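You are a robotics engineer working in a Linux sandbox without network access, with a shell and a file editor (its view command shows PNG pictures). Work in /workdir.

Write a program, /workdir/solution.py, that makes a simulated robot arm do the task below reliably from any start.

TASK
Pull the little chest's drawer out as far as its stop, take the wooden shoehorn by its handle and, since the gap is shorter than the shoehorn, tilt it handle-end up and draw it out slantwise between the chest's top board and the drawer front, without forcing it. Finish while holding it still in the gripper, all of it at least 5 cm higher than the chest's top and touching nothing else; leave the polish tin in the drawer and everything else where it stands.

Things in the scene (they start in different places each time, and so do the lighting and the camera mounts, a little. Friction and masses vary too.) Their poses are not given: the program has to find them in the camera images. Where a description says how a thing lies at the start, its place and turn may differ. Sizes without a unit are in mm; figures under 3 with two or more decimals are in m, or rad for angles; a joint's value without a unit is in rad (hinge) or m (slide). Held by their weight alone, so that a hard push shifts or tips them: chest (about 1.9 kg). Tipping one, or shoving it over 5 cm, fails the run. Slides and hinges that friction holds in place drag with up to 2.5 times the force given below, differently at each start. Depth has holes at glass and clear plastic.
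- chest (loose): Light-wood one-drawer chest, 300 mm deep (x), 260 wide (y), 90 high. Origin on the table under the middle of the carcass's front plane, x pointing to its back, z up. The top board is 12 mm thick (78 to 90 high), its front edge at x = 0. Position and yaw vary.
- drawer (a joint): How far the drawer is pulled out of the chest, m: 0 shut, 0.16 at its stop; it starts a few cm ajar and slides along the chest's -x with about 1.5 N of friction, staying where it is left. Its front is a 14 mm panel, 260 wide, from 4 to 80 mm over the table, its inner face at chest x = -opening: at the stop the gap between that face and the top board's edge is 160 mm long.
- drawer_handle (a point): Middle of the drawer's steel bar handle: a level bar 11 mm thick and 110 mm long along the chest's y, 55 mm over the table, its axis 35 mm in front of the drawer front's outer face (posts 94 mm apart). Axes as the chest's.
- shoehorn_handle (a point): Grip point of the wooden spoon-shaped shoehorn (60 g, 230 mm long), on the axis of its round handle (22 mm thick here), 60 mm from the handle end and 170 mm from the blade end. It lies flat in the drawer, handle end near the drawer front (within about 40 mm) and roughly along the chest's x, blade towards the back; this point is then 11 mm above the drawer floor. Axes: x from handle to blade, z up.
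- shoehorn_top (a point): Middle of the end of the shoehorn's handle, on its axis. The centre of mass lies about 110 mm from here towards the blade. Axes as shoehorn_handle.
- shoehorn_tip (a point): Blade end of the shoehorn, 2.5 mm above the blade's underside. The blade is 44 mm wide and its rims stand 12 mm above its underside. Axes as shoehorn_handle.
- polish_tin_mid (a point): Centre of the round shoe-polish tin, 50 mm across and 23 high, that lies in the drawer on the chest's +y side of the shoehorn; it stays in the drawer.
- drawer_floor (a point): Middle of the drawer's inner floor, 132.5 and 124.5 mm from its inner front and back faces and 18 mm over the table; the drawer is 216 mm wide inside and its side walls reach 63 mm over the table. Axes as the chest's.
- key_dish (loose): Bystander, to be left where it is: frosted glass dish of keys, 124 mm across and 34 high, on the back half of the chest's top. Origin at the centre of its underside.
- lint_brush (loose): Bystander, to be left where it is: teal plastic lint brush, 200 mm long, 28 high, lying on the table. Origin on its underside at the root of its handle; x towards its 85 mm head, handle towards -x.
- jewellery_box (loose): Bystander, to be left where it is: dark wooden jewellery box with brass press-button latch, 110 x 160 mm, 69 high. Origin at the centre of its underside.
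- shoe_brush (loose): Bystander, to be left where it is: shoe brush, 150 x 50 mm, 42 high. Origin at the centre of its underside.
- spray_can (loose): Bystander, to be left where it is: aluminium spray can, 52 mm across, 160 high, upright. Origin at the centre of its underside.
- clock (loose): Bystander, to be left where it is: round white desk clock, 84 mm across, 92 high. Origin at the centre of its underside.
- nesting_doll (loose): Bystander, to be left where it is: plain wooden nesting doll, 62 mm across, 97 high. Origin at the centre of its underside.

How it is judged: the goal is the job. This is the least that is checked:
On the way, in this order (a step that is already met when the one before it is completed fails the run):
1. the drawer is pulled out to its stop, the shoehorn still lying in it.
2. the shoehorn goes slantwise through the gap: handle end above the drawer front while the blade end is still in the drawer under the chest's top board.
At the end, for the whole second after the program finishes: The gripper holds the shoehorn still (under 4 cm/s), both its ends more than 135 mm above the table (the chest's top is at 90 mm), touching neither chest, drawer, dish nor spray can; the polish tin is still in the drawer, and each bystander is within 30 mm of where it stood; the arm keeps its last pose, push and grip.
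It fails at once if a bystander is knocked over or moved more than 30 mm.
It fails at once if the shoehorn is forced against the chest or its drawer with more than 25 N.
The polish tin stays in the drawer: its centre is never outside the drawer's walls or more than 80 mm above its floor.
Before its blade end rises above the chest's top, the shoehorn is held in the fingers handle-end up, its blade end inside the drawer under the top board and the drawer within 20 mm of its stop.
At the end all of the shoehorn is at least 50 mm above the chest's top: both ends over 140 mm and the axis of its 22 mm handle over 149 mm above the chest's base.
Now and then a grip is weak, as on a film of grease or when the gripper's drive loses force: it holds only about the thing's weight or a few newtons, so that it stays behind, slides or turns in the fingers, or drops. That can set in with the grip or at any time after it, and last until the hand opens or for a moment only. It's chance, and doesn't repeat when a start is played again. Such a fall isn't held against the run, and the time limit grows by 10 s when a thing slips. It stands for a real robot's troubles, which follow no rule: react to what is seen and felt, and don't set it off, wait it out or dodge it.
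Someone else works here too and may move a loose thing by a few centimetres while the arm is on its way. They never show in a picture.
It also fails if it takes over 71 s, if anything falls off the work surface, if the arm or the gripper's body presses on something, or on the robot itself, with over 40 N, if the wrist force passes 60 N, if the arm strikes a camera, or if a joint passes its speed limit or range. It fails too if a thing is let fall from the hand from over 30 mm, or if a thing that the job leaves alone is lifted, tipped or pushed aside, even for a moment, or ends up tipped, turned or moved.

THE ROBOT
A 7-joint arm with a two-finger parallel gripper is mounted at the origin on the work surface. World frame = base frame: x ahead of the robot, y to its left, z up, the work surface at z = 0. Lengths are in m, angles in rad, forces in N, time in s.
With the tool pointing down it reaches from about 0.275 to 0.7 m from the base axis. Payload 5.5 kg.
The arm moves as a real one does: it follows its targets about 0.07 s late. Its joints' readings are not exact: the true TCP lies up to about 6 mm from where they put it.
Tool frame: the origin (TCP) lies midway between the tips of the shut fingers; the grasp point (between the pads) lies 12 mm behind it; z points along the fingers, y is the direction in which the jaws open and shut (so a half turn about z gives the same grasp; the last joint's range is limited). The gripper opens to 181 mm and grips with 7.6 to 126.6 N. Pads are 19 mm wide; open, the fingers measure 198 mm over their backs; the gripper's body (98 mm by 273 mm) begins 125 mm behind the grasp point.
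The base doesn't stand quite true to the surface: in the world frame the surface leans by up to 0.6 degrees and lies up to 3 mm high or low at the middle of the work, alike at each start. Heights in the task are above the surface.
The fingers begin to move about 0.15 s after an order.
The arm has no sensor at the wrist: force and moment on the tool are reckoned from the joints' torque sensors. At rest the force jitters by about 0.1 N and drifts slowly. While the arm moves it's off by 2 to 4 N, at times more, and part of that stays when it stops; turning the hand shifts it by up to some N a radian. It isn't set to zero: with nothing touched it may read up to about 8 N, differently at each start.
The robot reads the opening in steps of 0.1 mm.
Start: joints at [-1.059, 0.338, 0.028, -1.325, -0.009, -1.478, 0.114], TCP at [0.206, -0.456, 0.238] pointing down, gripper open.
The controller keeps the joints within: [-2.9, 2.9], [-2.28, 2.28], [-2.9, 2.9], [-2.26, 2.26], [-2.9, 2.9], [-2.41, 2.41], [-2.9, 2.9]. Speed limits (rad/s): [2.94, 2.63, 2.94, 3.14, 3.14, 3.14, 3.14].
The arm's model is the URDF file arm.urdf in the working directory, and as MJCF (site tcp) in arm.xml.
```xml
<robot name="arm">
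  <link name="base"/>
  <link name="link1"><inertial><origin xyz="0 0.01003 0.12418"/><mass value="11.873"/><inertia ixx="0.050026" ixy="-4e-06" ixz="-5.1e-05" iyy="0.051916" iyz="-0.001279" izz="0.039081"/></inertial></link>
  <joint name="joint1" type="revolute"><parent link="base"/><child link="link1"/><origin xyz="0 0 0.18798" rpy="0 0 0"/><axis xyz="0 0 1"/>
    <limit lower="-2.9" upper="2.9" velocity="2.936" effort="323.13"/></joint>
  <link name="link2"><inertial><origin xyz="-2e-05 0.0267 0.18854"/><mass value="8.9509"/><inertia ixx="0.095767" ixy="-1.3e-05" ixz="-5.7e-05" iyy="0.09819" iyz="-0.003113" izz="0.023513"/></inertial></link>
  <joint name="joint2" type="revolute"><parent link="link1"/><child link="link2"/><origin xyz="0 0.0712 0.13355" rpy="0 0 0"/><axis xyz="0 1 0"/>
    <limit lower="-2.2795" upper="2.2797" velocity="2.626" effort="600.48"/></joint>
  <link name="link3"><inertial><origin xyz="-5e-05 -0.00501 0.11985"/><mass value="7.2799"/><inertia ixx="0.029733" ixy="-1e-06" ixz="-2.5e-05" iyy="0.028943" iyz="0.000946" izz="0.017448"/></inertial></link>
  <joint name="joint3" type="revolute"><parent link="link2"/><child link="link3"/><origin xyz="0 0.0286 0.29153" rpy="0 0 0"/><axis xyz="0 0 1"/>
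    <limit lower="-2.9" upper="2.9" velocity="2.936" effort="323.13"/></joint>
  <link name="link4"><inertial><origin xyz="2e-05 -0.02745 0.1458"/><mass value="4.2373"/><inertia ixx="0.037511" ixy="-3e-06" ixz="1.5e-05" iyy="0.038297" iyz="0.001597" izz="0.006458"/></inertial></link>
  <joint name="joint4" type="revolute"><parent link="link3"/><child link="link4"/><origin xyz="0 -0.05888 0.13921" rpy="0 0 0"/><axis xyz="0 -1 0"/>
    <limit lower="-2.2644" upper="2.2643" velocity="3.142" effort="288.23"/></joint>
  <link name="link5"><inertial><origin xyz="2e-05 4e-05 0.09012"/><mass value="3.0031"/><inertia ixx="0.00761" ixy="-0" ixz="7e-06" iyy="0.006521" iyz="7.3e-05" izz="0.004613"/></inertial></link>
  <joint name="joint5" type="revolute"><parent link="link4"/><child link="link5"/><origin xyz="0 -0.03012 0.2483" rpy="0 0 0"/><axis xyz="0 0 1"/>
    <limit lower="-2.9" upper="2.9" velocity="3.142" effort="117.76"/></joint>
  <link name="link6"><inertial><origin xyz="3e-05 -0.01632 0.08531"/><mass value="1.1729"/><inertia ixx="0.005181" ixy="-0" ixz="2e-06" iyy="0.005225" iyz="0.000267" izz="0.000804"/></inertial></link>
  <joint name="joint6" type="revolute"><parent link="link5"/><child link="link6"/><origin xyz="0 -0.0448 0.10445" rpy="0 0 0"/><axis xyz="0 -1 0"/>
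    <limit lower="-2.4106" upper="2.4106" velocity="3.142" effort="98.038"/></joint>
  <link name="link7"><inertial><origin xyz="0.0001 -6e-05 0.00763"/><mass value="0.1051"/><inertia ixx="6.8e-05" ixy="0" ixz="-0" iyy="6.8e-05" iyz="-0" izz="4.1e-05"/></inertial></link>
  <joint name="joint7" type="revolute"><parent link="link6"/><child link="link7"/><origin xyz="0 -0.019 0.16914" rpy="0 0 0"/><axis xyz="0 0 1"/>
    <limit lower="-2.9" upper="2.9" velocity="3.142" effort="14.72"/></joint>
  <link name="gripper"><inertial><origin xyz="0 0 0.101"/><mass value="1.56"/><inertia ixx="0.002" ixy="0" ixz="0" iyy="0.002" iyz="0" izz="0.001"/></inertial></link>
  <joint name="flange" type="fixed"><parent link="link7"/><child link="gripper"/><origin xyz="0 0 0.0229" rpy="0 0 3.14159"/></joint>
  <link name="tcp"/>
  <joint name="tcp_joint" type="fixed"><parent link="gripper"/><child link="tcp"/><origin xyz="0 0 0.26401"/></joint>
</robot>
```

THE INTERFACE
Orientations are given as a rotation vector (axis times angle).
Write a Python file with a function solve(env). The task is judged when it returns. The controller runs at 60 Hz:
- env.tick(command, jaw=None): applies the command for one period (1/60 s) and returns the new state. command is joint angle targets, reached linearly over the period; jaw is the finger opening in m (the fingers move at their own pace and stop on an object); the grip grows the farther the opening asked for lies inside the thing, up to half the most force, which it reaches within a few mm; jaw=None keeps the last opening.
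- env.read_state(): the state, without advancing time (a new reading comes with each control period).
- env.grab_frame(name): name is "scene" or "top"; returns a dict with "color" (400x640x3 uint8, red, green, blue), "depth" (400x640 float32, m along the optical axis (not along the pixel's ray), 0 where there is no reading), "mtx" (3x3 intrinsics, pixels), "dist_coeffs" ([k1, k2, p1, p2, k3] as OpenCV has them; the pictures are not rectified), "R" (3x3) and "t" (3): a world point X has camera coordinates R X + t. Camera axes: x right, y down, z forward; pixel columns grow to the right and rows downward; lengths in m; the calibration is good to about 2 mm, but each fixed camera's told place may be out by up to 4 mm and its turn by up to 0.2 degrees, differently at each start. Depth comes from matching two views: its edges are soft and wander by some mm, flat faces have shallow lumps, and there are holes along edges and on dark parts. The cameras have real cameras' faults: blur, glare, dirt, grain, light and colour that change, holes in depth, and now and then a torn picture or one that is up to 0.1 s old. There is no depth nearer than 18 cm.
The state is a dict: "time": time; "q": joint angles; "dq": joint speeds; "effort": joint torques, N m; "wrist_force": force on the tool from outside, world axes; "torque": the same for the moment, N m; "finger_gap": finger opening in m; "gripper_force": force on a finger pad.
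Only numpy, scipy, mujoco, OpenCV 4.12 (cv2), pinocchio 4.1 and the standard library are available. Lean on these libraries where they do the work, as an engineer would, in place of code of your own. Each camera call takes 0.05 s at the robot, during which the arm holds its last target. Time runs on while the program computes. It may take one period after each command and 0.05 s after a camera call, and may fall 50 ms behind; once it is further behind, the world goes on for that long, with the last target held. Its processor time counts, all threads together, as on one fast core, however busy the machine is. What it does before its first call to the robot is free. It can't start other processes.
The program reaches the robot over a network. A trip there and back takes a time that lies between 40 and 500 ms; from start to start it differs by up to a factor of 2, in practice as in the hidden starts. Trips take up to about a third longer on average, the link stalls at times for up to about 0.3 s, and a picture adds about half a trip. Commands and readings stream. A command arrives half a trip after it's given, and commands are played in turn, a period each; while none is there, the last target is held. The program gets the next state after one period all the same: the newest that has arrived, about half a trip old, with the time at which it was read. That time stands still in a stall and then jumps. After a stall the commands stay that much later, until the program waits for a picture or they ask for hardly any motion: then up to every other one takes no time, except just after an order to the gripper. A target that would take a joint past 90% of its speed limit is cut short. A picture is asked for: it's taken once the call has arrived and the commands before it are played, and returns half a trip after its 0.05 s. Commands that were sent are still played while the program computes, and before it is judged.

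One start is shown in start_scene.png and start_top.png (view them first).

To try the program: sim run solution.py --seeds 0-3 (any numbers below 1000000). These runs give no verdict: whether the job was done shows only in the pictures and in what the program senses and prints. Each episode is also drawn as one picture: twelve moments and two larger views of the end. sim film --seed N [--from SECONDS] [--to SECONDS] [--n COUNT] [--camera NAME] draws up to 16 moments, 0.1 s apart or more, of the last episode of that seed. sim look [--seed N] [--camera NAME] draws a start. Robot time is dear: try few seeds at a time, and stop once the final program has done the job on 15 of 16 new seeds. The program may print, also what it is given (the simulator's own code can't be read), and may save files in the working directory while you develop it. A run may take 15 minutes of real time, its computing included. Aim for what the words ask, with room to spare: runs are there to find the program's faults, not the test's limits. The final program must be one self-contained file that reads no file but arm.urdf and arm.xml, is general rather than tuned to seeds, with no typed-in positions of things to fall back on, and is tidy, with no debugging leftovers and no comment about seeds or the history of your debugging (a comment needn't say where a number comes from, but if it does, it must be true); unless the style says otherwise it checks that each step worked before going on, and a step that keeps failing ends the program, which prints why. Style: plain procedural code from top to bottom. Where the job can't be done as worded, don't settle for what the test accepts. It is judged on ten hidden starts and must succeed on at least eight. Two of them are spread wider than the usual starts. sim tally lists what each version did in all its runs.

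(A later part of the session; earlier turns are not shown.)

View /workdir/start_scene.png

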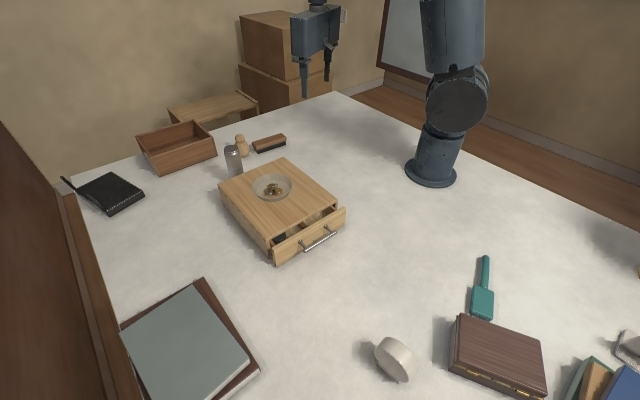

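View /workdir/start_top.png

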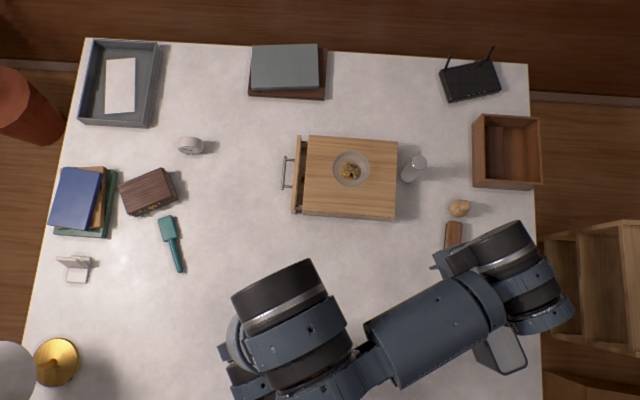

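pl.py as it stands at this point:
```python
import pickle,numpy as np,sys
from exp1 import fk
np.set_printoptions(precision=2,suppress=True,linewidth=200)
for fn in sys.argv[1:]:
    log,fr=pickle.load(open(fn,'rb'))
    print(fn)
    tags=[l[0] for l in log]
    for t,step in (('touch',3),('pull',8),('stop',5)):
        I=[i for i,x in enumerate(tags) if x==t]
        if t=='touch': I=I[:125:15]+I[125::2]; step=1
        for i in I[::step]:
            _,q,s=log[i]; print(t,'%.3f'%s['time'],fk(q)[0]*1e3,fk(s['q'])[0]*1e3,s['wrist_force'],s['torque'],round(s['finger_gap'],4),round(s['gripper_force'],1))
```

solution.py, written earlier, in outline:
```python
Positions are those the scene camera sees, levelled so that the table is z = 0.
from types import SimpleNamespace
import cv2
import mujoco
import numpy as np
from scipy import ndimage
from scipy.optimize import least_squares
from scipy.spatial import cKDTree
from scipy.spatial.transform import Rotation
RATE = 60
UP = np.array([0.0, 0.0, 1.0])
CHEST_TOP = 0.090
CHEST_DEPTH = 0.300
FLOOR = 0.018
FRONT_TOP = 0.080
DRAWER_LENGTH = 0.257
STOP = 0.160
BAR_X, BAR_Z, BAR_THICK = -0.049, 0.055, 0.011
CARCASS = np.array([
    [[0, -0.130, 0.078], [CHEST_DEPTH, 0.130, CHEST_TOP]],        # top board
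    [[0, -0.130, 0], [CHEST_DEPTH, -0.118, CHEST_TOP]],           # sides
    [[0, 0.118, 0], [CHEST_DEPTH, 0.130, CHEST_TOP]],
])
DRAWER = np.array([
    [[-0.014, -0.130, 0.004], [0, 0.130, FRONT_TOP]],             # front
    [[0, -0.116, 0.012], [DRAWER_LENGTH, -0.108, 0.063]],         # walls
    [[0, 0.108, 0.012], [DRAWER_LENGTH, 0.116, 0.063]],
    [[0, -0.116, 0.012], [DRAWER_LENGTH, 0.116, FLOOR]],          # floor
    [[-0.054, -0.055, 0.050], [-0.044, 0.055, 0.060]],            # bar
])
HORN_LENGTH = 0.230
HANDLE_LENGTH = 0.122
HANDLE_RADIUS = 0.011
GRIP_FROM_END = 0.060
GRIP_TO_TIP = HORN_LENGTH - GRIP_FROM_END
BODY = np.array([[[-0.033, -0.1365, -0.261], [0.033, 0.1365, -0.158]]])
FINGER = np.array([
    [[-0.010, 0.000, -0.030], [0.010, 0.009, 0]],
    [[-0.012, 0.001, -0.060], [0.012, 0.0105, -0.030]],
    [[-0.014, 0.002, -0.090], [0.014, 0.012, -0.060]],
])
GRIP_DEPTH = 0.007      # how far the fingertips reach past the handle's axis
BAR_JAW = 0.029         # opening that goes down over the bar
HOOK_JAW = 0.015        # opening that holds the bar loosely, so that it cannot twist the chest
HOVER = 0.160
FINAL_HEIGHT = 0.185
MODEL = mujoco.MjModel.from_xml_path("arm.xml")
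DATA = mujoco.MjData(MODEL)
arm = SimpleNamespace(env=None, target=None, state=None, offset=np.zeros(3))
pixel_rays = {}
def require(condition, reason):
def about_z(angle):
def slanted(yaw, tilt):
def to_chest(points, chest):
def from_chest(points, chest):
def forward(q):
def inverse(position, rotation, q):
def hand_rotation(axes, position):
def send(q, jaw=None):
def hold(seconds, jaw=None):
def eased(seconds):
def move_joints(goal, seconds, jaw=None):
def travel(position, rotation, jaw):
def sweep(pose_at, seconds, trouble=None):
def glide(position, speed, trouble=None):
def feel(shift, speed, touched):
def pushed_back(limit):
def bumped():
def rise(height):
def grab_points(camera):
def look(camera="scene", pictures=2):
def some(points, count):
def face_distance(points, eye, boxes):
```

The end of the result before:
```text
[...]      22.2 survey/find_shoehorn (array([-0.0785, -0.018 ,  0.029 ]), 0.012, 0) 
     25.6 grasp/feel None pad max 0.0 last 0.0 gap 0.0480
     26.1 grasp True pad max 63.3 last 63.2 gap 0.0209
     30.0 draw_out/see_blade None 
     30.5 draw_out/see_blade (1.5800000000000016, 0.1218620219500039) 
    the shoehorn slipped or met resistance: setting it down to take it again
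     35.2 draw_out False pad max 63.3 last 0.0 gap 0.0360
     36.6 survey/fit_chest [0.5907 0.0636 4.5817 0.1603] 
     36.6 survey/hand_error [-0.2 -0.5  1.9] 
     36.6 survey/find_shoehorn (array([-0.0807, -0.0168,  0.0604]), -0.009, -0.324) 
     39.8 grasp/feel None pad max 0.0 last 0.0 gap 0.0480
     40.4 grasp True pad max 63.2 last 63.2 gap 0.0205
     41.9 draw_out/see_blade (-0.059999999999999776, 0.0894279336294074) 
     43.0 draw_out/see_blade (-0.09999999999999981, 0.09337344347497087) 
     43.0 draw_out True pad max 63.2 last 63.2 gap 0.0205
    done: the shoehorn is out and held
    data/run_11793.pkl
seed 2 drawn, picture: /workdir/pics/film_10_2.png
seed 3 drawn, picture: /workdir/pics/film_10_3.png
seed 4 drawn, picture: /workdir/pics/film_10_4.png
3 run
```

```bash
cd /workdir; sim film --seed 2 --from 25.5 --to 34 --n 16; sim film --seed 4 --from 26 --to 36 --n 16; cat > pl.py <<'E'
import pickle,numpy as np,sys
import solution as S
np.set_printoptions(precision=1,suppress=True,linewidth=200)
log,fr=pickle.load(open(sys.argv[1],'rb')); t0,t1,st=map(float,sys.argv[2:5])
for t,q,s in [l for l in log if t0<=l[2]['time']<=t1][::int(st)]:
    p,R=S.forward(s['q']); print(t,'%.2f'%s['time'],S.forward(q)[0]*1e3,p*1e3,'tilt %.2f'%np.arccos(-R[2,2]),s['wrist_force'],'%.4f %.1f'%(s['finger_gap'],s['gripper_force']))
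E
python3 pl.py data/run_4743.pkl 25.5 34.3 8;python3 pl.py data/run_11793.pkl 26 35.3 8
```

```text
picture: /workdir/pics/part_0_2.png
picture: /workdir/pics/part_1_4.png
/grasp 25.51 [431.2 -54.9  19.8] [430.7 -55.1  19.3] tilt 0.00 [-3.2  1.7 -4.2] 0.0480 0.0
/grasp 25.64 [431.2 -54.9  19.8] [430.7 -55.1  19.3] tilt 0.00 [-3.1  1.7 -4.3] 0.0478 0.0
/grasp 25.77 [431.2 -54.9  19.8] [430.7 -55.1  19.3] tilt 0.00 [-3.2  1.5 -4.4] 0.0261 0.0
/grasp 25.91 [431.2 -54.9  19.8] [430.7 -55.1  19.3] tilt 0.00 [-2.8  1.8 -4.4] 0.0209 62.6
/draw_out 26.04 [431.3 -54.6  21.3] [430.7 -55.1  19.3] tilt 0.00 [-2.7  1.7 -4.4] 0.0209 62.6
/draw_out 26.18 [431.6 -53.1  28.7] [430.5 -55.   19.3] tilt 0.00 [-3.   0.1 -2. ] 0.0209 62.6
/draw_out 26.31 [432.1 -50.2  42.3] [425.8 -51.4  22.6] tilt 0.04 [-3.9  0.9 -7.1] 0.0209 62.7
/draw_out 26.44 [432.7 -46.9  58.5] [426.9 -48.6  36. ] tilt 0.10 [-2.9  2.1 -5.2] 0.0209 62.7
/draw_out 26.57 [433.2 -44.1  72.2] [428.5 -46.4  53.1] tilt 0.19 [-3.4  0.2 -4.8] 0.0209 62.7
/draw_out 26.71 [433.5 -42.6  79.7] [429.7 -45.2  67.8] tilt 0.26 [-3.3 -0.3 -4.6] 0.0209 62.7
/draw_out 26.84 [433.5 -42.3  81.1] [430.9 -44.7  77.4] tilt 0.30 [-3.8  0.1 -2. ] 0.0209 62.7
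/draw_out 26.98 [433.7 -41.4  81.6] [432.2 -43.2  80.7] tilt 0.32 [-3.7  1.2 -4. ] 0.0209 62.7
/draw_out 27.11 [434.7 -36.1  84.3] [432.6 -41.5  81.1] tilt 0.32 [-3.9  0.5 -4.6] 0.0209 62.7
/draw_out 27.24 [436.6 -25.1  89.9] [433.9 -35.6  83.5] tilt 0.33 [-3.2  0.2 -5.4] 0.0209 62.7
/draw_out 27.38 [439.4  -9.7  97.8] [436.1 -25.5  89.1] tilt 0.36 [-4.4  0.8 -5.6] 0.0209 62.7
/draw_out 27.51 [442.6   7.5 106.7] [439.1 -11.1  96.9] tilt 0.41 [-4.1  1.7 -2.8] 0.0209 62.7
/draw_out 27.64 [445.4  23.2 114.8] [442.3   5.7 105.8] tilt 0.46 [-2.3  1.  -2.8] 0.0209 62.7
/draw_out 27.77 [447.5  34.8 120.8] [445.2  21.6 114. ] tilt 0.50 [-2.7  0.4 -3.4] 0.0209 62.7
/draw_out 27.91 [448.6  40.8 123.9] [447.4  33.8 120.2] tilt 0.54 [-2.9  0.9 -3.4] 0.0209 62.7
/draw_out 28.04 [448.9  42.1 124.5] [448.5  40.4 123.5] tilt 0.56 [-2.2  1.5 -5.1] 0.0209 62.7
/draw_out 28.18 [448.9  42.3 124.5] [448.8  42.1 124.4] tilt 0.56 [-2.   1.3 -4. ] 0.0209 62.7
/draw_out 28.31 [449.1  43.4 124.3] [448.8  42.1 124.4] tilt 0.56 [-2.5  0.7 -3.9] 0.0209 62.7
/draw_out 28.36 [449.6  46.  123.9] [448.7  43.  124.4] tilt 0.56 [-1.6  0.9 -2.8] 0.0209 62.7
/draw_out 28.57 [450.2  49.4 123.4] [451.8  43.2 124.8] tilt 0.52 [-2.8 -1.3 -3.7] 0.0215 11.7
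/draw_out 28.71 [450.2  49.4 123.4] [452.7  44.5 123.9] tilt 0.46 [-2.6 -1.6 -4.1] 0.0209 63.3
/draw_out 29.03 [450.2  49.4 123.4] [452.1  50.6 125.9] tilt 0.42 [-3.4  1.4 -4.4] 0.0209 63.3
/draw_out 29.54 [450.2  49.2 123.5] [450.3  49.2 123.5] tilt 0.41 [-3.7  0.8 -3.1] 0.0209 63.3
/draw_out 29.68 [449.9  48.  124.2] [450.2  48.2 123.2] tilt 0.41 [-3.4  0.8 -3. ] 0.0209 63.3
/draw_out 29.81 [449.6  46.  125.6] [448.8  44.4 120.7] tilt 0.38 [-3.3  0.6 -3.3] 0.0209 63.3
/draw_out 29.94 [449.4  44.8 126.4] [447.8  43.4 121.6] tilt 0.33 [-2.7  0.8 -3.9] 0.0209 63.3
/draw_out 30.07 [449.3  44.6 126.4] [447.3  44.2 123.5] tilt 0.30 [-2.5  1.3 -4.3] 0.0209 63.3
/draw_out 30.21 [448.9  42.4 125.3] [447.3  44.4 124.1] tilt 0.29 [-2.3  1.7 -4.4] 0.0209 63.3
/draw_out 30.34 [447.6  35.  121.4] [448.   41.9 123.9] tilt 0.29 [-2.9  2.4 -3.2] 0.0209 63.3
/draw_out 30.48 [445.3  22.3 114.7] [449.5  34.5 122.3] tilt 0.27 [-2.9  1.1 -3. ] 0.0209 63.3
/draw_out 30.61 [442.3   5.9 106.1] [446.8  22.9 116.7] tilt 0.23 [-3.6  2.3 -3.6] 0.0209 63.3
/draw_out 30.74 [439.2 -11.1  97.2] [444.7   7.2 110.2] tilt 0.19 [-2.3  2.8 -4.2] 0.0209 63.3
/draw_out 30.88 [436.6 -25.5  89.6] [441.9  -9.7 101.7] tilt 0.14 [-3.4  1.6 -3.4] 0.0209 63.3
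/draw_out 31.01 [434.9 -35.   84.6] [438.8 -24.3  93.5] tilt 0.10 [-3.3  1.4 -4.3] 0.0209 63.3
/draw_out 31.14 [434.1 -39.   82.6] [436.4 -34.3  87.4] tilt 0.07 [-3.3  1.8 -4.9] 0.0209 63.3
/draw_out 31.27 [434.1 -39.4  82.3] [434.7 -38.7  83.6] tilt 0.06 [-2.5  2.3 -4.4] 0.0209 63.3
/draw_out 31.41 [434.  -39.8  79.7] [434.4 -39.5  82.7] tilt 0.05 [-2.1  2.9 -4.3] 0.0209 63.3
/draw_out 31.54 [433.7 -41.4  70.3] [435.2 -40.1  81.3] tilt 0.05 [-2.8  2.7 -4.7] 0.0209 63.3
/draw_out 31.68 [433.2 -43.9  55.3] [434.9 -41.5  72.8] tilt 0.05 [-3.5  1.6 -1.3] 0.0209 63.3
/draw_out 31.81 [432.7 -46.7  38.9] [433.6 -43.7  57.4] tilt 0.03 [-2.2  2.7 -4. ] 0.0209 63.3
/draw_out 31.94 [432.3 -48.8  26.3] [432.4 -46.3  40.3] tilt 0.02 [-4.3  3.   1.4] 0.0208 63.3
/draw_out 32.08 [432.2 -49.8  20.5] [431.3 -48.4  26.4] tilt 0.01 [-2.5  3.1 -1.2] 0.0208 63.3
/draw_out/let_go 32.21 [432.2 -49.9  19.8] [431.  -49.6  19.9] tilt 0.00 [-6.8  4.2 29.3] 0.0208 63.3
/draw_out/let_go 32.34 [432.2 -49.9  19.8] [431.1 -49.8  19.5] tilt 0.00 [-11.    5.6  31.8] 0.0208 63.3
/draw_out/let_go 32.48 [432.2 -49.9  19.8] [432.  -49.8  19.4] tilt 0.00 [-3.7  2.  -2.8] 0.0267 0.0
/draw_out/let_go 32.61 [432.2 -49.9  19.8] [431.9 -49.8  19.2] tilt 0.00 [-4.4  1.8 -2.9] 0.0354 0.0
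/draw_out/let_go 32.74 [432.2 -49.9  20.1] [431.9 -49.8  19.2] tilt 0.00 [-4.5  1.9 -2.8] 0.0360 0.0
/draw_out/let_go 32.88 [432.1 -49.9  24.7] [431.9 -49.8  19.3] tilt 0.00 [-4.3  1.5 -2.9] 0.0360 0.0
/draw_out/let_go 33.00 [432.1 -49.9  35.7] [431.9 -49.8  19.2] tilt 0.00 [-4.1  1.7 -2.8] 0.0360 0.0
/draw_out/let_go 33.14 [432.1 -49.9  48.7] [425.7 -50.   22.9] tilt 0.01 [-5.   1.3 -6.3] 0.0360 0.0
/draw_out/let_go 33.27 [432.2 -49.9  57.5] [428.5 -50.4  37.6] tilt 0.01 [-3.9  1.9 -3.6] 0.0360 0.0
/draw_out/let_go 33.41 [432.2 -49.9  59.8] [432.4 -50.7  52.9] tilt 0.00 [-3.2  1.9 -5.4] 0.0360 0.0
/draw_out/let_go 33.54 [432.2 -49.9  61.6] [433.1 -50.4  60.2] tilt 0.00 [-4.   2.9 -3.8] 0.0360 0.0
/draw_out/let_go 33.67 [432.1 -49.9  73.1] [432.2 -49.9  60.7] tilt 0.00 [-3.1  1.1 -4.1] 0.0360 0.0
/draw_out/let_go 33.81 [432.2 -49.9  95.4] [429.9 -49.7  64.7] tilt 0.01 [-2.7  2.5 -5.9] 0.0360 0.0
/draw_out/let_go 33.94 [432.2 -49.9 122.3] [430.  -49.6  82.6] tilt 0.01 [-1.8 -0.1 -6.1] 0.0360 0.0
/draw_out/let_go 34.08 [432.1 -49.9 144.6] [431.2 -49.6 109.7] tilt 0.00 [-1.7  1.1 -3.9] 0.0360 0.0
/draw_out/let_go 34.21 [432.1 -49.9 156.1] [432.5 -49.5 136.4] tilt 0.00 [-2.1  2.7 -2.8] 0.0360 0.0
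/grasp 26.01 [583.8 149.8  18.4] [583.3 149.8  17.8] tilt 0.00 [ 3.4  1.8 -0.4] 0.0209 63.3
/draw_out 26.13 [583.8 149.8  18.5] [583.3 149.8  17.8] tilt 0.00 [ 4.2  2.3 -0.8] 0.0209 63.2
/draw_out 26.27 [583.8 150.2  21.7] [583.3 149.8  17.8] tilt 0.00 [ 4.2  2.2 -0.7] 0.0209 63.2
/draw_out 26.40 [584.  151.5  31.7] [583.3 150.6  18. ] tilt 0.01 [ 4.   2.5 -1.9] 0.0209 63.2
/draw_out 26.53 [584.2 153.4  46.9] [581.5 153.3  24.3] tilt 0.05 [ 3.4  1.7 -1.3] 0.0209 63.2
/draw_out 26.67 [584.4 155.5  62.7] [582.8 155.   39.9] tilt 0.12 [ 2.5  2.4 -3.1] 0.0209 63.2
/draw_out 26.81 [584.6 156.9  74.4] [586.7 156.   58.8] tilt 0.21 [ 3.9  2.9 -1.4] 0.0209 63.2
/draw_out 26.94 [584.7 157.5  79.3] [587.5 155.6  72.1] tilt 0.28 [ 2.8  1.1 -1.6] 0.0209 63.2
/draw_out 27.07 [584.7 157.6  79.7] [586.7 155.5  77.5] tilt 0.31 [ 3.8  1.6 -0.5] 0.0209 63.2
/draw_out 27.20 [584.9 159.9  80.8] [585.2 156.8  78.3] tilt 0.32 [ 5.3  1.6 -0.2] 0.0209 63.2
/draw_out 27.33 [585.8 167.4  84.6] [584.1 159.1  78.7] tilt 0.32 [ 5.   1.6 -0. ] 0.0209 63.2
/draw_out 27.47 [587.2 180.4  91.2] [582.5 166.4  81.3] tilt 0.34 [ 4.4  0.6 -2.6] 0.0209 63.2
/draw_out 27.60 [589.1 197.   99.6] [583.  177.7  87.2] tilt 0.37 [ 3.3  1.2 -2.3] 0.0209 63.2
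/draw_out 27.74 [591.  214.2 108.4] [586.2 194.3  96.6] tilt 0.42 [ 4.2 -0.  -2.4] 0.0209 63.2
/draw_out 27.87 [592.6 228.8 115.9] [588.  210.4 104.9] tilt 0.47 [ 3.4  1.2 -0.8] 0.0209 63.2
/draw_out 28.00 [593.7 238.4 120.8] [590.  225.7 113.3] tilt 0.51 [ 3.8 -0.4 -0.9] 0.0209 63.2
/draw_out 28.14 [594.2 242.4 122.9] [592.3 237.2 120.3] tilt 0.54 [ 3.5  0.8 -2.9] 0.0209 63.2
/draw_out 28.27 [594.2 242.9 123.1] [593.9 241.9 123.8] tilt 0.56 [ 5.4  0.1 -2.7] 0.0209 63.2
/draw_out 28.40 [594.3 243.3 123. ] [594.4 242.9 124.6] tilt 0.56 [ 4.4 -0.9 -1. ] 0.0209 63.2
/draw_out 28.54 [594.4 244.9 122.7] [595.2 243.  125.1] tilt 0.56 [ 4.5 -0.2 -0.4] 0.0209 63.2
/draw_out 28.67 [594.8 248.1 122.2] [594.6 241.6 122.8] tilt 0.53 [ 3.4 -0.  -0.3] 0.0209 63.2
/draw_out 28.80 [595.3 252.5 121.6] [594.4 244.1 120.3] tilt 0.48 [ 3.9 -0.1 -2. ] 0.0209 63.2
/draw_out 28.94 [595.9 257.5 120.9] [596.1 249.  122.3] tilt 0.39 [3.1 0.6 0.3] 0.0209 63.2
/draw_out 29.07 [596.4 262.4 120.3] [597.  254.9 124.5] tilt 0.30 [ 5.1  3.1 -1.7] 0.0209 63.2
/draw_out 29.20 [596.9 266.5 119.8] [597.  261.3 123.7] tilt 0.20 [ 3.6  1.4 -2.3] 0.0209 63.2
/draw_out 29.34 [597.2 269.3 119.5] [597.  267.1 121.9] tilt 0.11 [ 3.3  1.9 -1.4] 0.0209 63.2
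/draw_out 29.48 [597.3 270.5 119.4] [597.  270.8 120. ] tilt 0.04 [ 3.3  2.4 -1.2] 0.0209 63.2
/draw_out 29.60 [597.3 270.8 119.4] [597.1 272.  118.7] tilt 0.01 [ 3.1  2.2 -2. ] 0.0209 63.2
/draw_out 29.73 [597.3 270.8 119.4] [597.2 271.1 118.9] tilt 0.00 [ 3.1  1.4 -2.6] 0.0209 63.2
/draw_out 30.07 [597.3 270.8 119.4] [597.4 270.1 118.9] tilt 0.00 [ 3.4  1.5 -2.5] 0.0209 63.2
/draw_out 30.58 [597.3 270.5 119.4] [597.1 270.8 118.9] tilt 0.00 [ 3.8  3.  -3.8] 0.0209 63.2
/draw_out 30.73 [596.7 264.9 119.9] [597.1 270.7 118.9] tilt 0.00 [ 4.1  3.  -3.5] 0.0209 63.2
/draw_out 30.85 [595.4 253.4 120.8] [596.9 269.9 120.2] tilt 0.00 [ 3.3  4.  -2.8] 0.0209 63.2
/draw_out 30.98 [594.2 242.9 121.7] [595.1 259.6 120.8] tilt 0.00 [ 2.5  2.4 -1.3] 0.0209 63.2
/draw_out 31.12 [593.8 239.2 122. ] [594.1 244.7 122.9] tilt 0.00 [ 4.3  0.7 -2.3] 0.0209 63.2
/draw_out 31.25 [593.8 238.7 121.8] [594.4 238.5 124. ] tilt 0.00 [ 5.   1.1 -1.5] 0.0209 63.2
/draw_out 31.39 [593.3 234.8 119.8] [594.9 238.4 123.9] tilt 0.00 [ 4.5  1.9 -1.2] 0.0209 63.2
/draw_out 31.52 [592.2 225.3 115. ] [593.9 236.7 120.4] tilt 0.00 [ 3.9  2.2 -1.2] 0.0209 63.2
/draw_out 31.65 [590.6 211.  107.6] [592.  228.7 114.4] tilt 0.00 [ 4.3  3.  -1. ] 0.0209 63.2
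/draw_out 31.78 [588.7 194.1  99. ] [590.7 214.7 108.5] tilt 0.00 [ 4.1  3.  -1.9] 0.0209 63.2
/draw_out 31.92 [586.9 177.7  90.7] [589.1 197.7 100.8] tilt 0.00 [4.2 1.6 1. ] 0.0209 63.2
/draw_out 32.06 [585.5 165.   84.2] [586.9 179.5  91.8] tilt 0.00 [ 2.1  1.8 -0.8] 0.0209 63.2
/draw_out 32.19 [584.7 157.7  80.4] [585.6 165.7  85.1] tilt 0.00 [4.  3.6 3.6] 0.0209 63.2
/draw_out 32.32 [584.4 155.5  79.3] [585.2 157.9  81.4] tilt 0.00 [4.1 6.4 4.3] 0.0208 63.3
/draw_out 32.45 [584.4 155.4  78.9] [584.8 154.7  79.7] tilt 0.00 [4.2 6.4 4.7] 0.0208 63.3
/draw_out 32.58 [584.4 154.9  73.6] [585.  154.6  79.6] tilt 0.00 [3.4 5.  4.7] 0.0208 63.3
/draw_out 32.73 [584.2 153.7  61.1] [585.7 154.9  77.5] tilt 0.00 [3.4 2.8 6.7] 0.0208 63.3
/draw_out 32.85 [584.1 152.2  44.6] [586.9 154.7  70.4] tilt 0.01 [0.7 4.1 7.5] 0.0209 63.3
/draw_out 32.98 [583.9 150.8  29.5] [586.8 153.5  54.7] tilt 0.01 [3.7 3.1 6.2] 0.0209 63.3
/draw_out/let_go 33.12 [583.8 150.1  22.1] [587.1 152.9  38.6] tilt 0.01 [-0.1 20.4 40.9] 0.0209 63.3
/draw_out/let_go 33.26 [583.8 150.1  22.1] [588.6 153.4  28.7] tilt 0.01 [ 7.8 15.2 33.6] 0.0209 63.3
/draw_out/let_go 33.38 [583.8 150.1  22.1] [587.6 152.7  27.2] tilt 0.01 [ 6.   3.8 -1. ] 0.0244 0.0
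/draw_out/let_go 33.52 [583.8 150.1  22.1] [586.1 151.4  25.8] tilt 0.01 [ 5.   2.8 -0.6] 0.0353 0.0
/draw_out/let_go 33.66 [583.8 150.1  22.3] [585.2 150.9  23.7] tilt 0.01 [ 4.6  2.2 -1.5] 0.0360 0.0
/draw_out/let_go 33.79 [583.8 150.1  27. ] [584.5 150.7  22.3] tilt 0.00 [ 5.1  1.6 -0.1] 0.0360 0.0
/draw_out/let_go 33.89 [583.8 150.1  38. ] [582.2 149.8  22.3] tilt 0.00 [ 4.9  2.6 -1. ] 0.0360 0.0
/draw_out/let_go 34.05 [583.8 150.1  50.9] [577.5 147.6  26.5] tilt 0.01 [ 4.7  2.4 -2.7] 0.0360 0.0
/draw_out/let_go 34.18 [583.8 150.1  59.8] [581.  148.6  42. ] tilt 0.01 [ 3.8  1.6 -1.5] 0.0360 0.0
/draw_out/let_go 34.32 [583.8 150.1  62.1] [584.1 149.4  57.3] tilt 0.00 [ 4.5  1.9 -0.9] 0.0360 0.0
/draw_out/let_go 34.45 [583.8 150.1  63.8] [584.7 149.4  63. ] tilt 0.00 [ 3.3  2.8 -1.6] 0.0360 0.0
/draw_out/let_go 34.59 [583.8 150.1  75.4] [583.6 149.1  63.3] tilt 0.00 [ 3.8  2.  -1.9] 0.0360 0.0
/draw_out/let_go 34.72 [583.8 150.1  97.7] [582.3 148.4  69.2] tilt 0.01 [ 3.7  2.4 -3. ] 0.0360 0.0
/draw_out/let_go 34.86 [583.8 150.1 124. ] [583.1 148.2  91.5] tilt 0.00 [ 4.1  1.9 -2.2] 0.0360 0.0
/draw_out/let_go 34.99 [583.8 150.1 145.2] [584.3 148.1 119.4] tilt 0.00 [4.2 2.2 0.1] 0.0360 0.0
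/draw_out/let_go 35.12 [583.8 150.1 155.2] [585.4 148.  142.2] tilt 0.00 [4.2 3.  0.3] 0.0360 0.0
/survey 35.25 [583.8 150.2 156.4] [585.7 148.4 155.5] tilt 0.00 [ 4.6  2.  -0.2] 0.0360 0.0
```

View /workdir/pics/part_0_2.png

View /workdir/pics/part_1_4.png

View /workdir/pics/film_10_4.png

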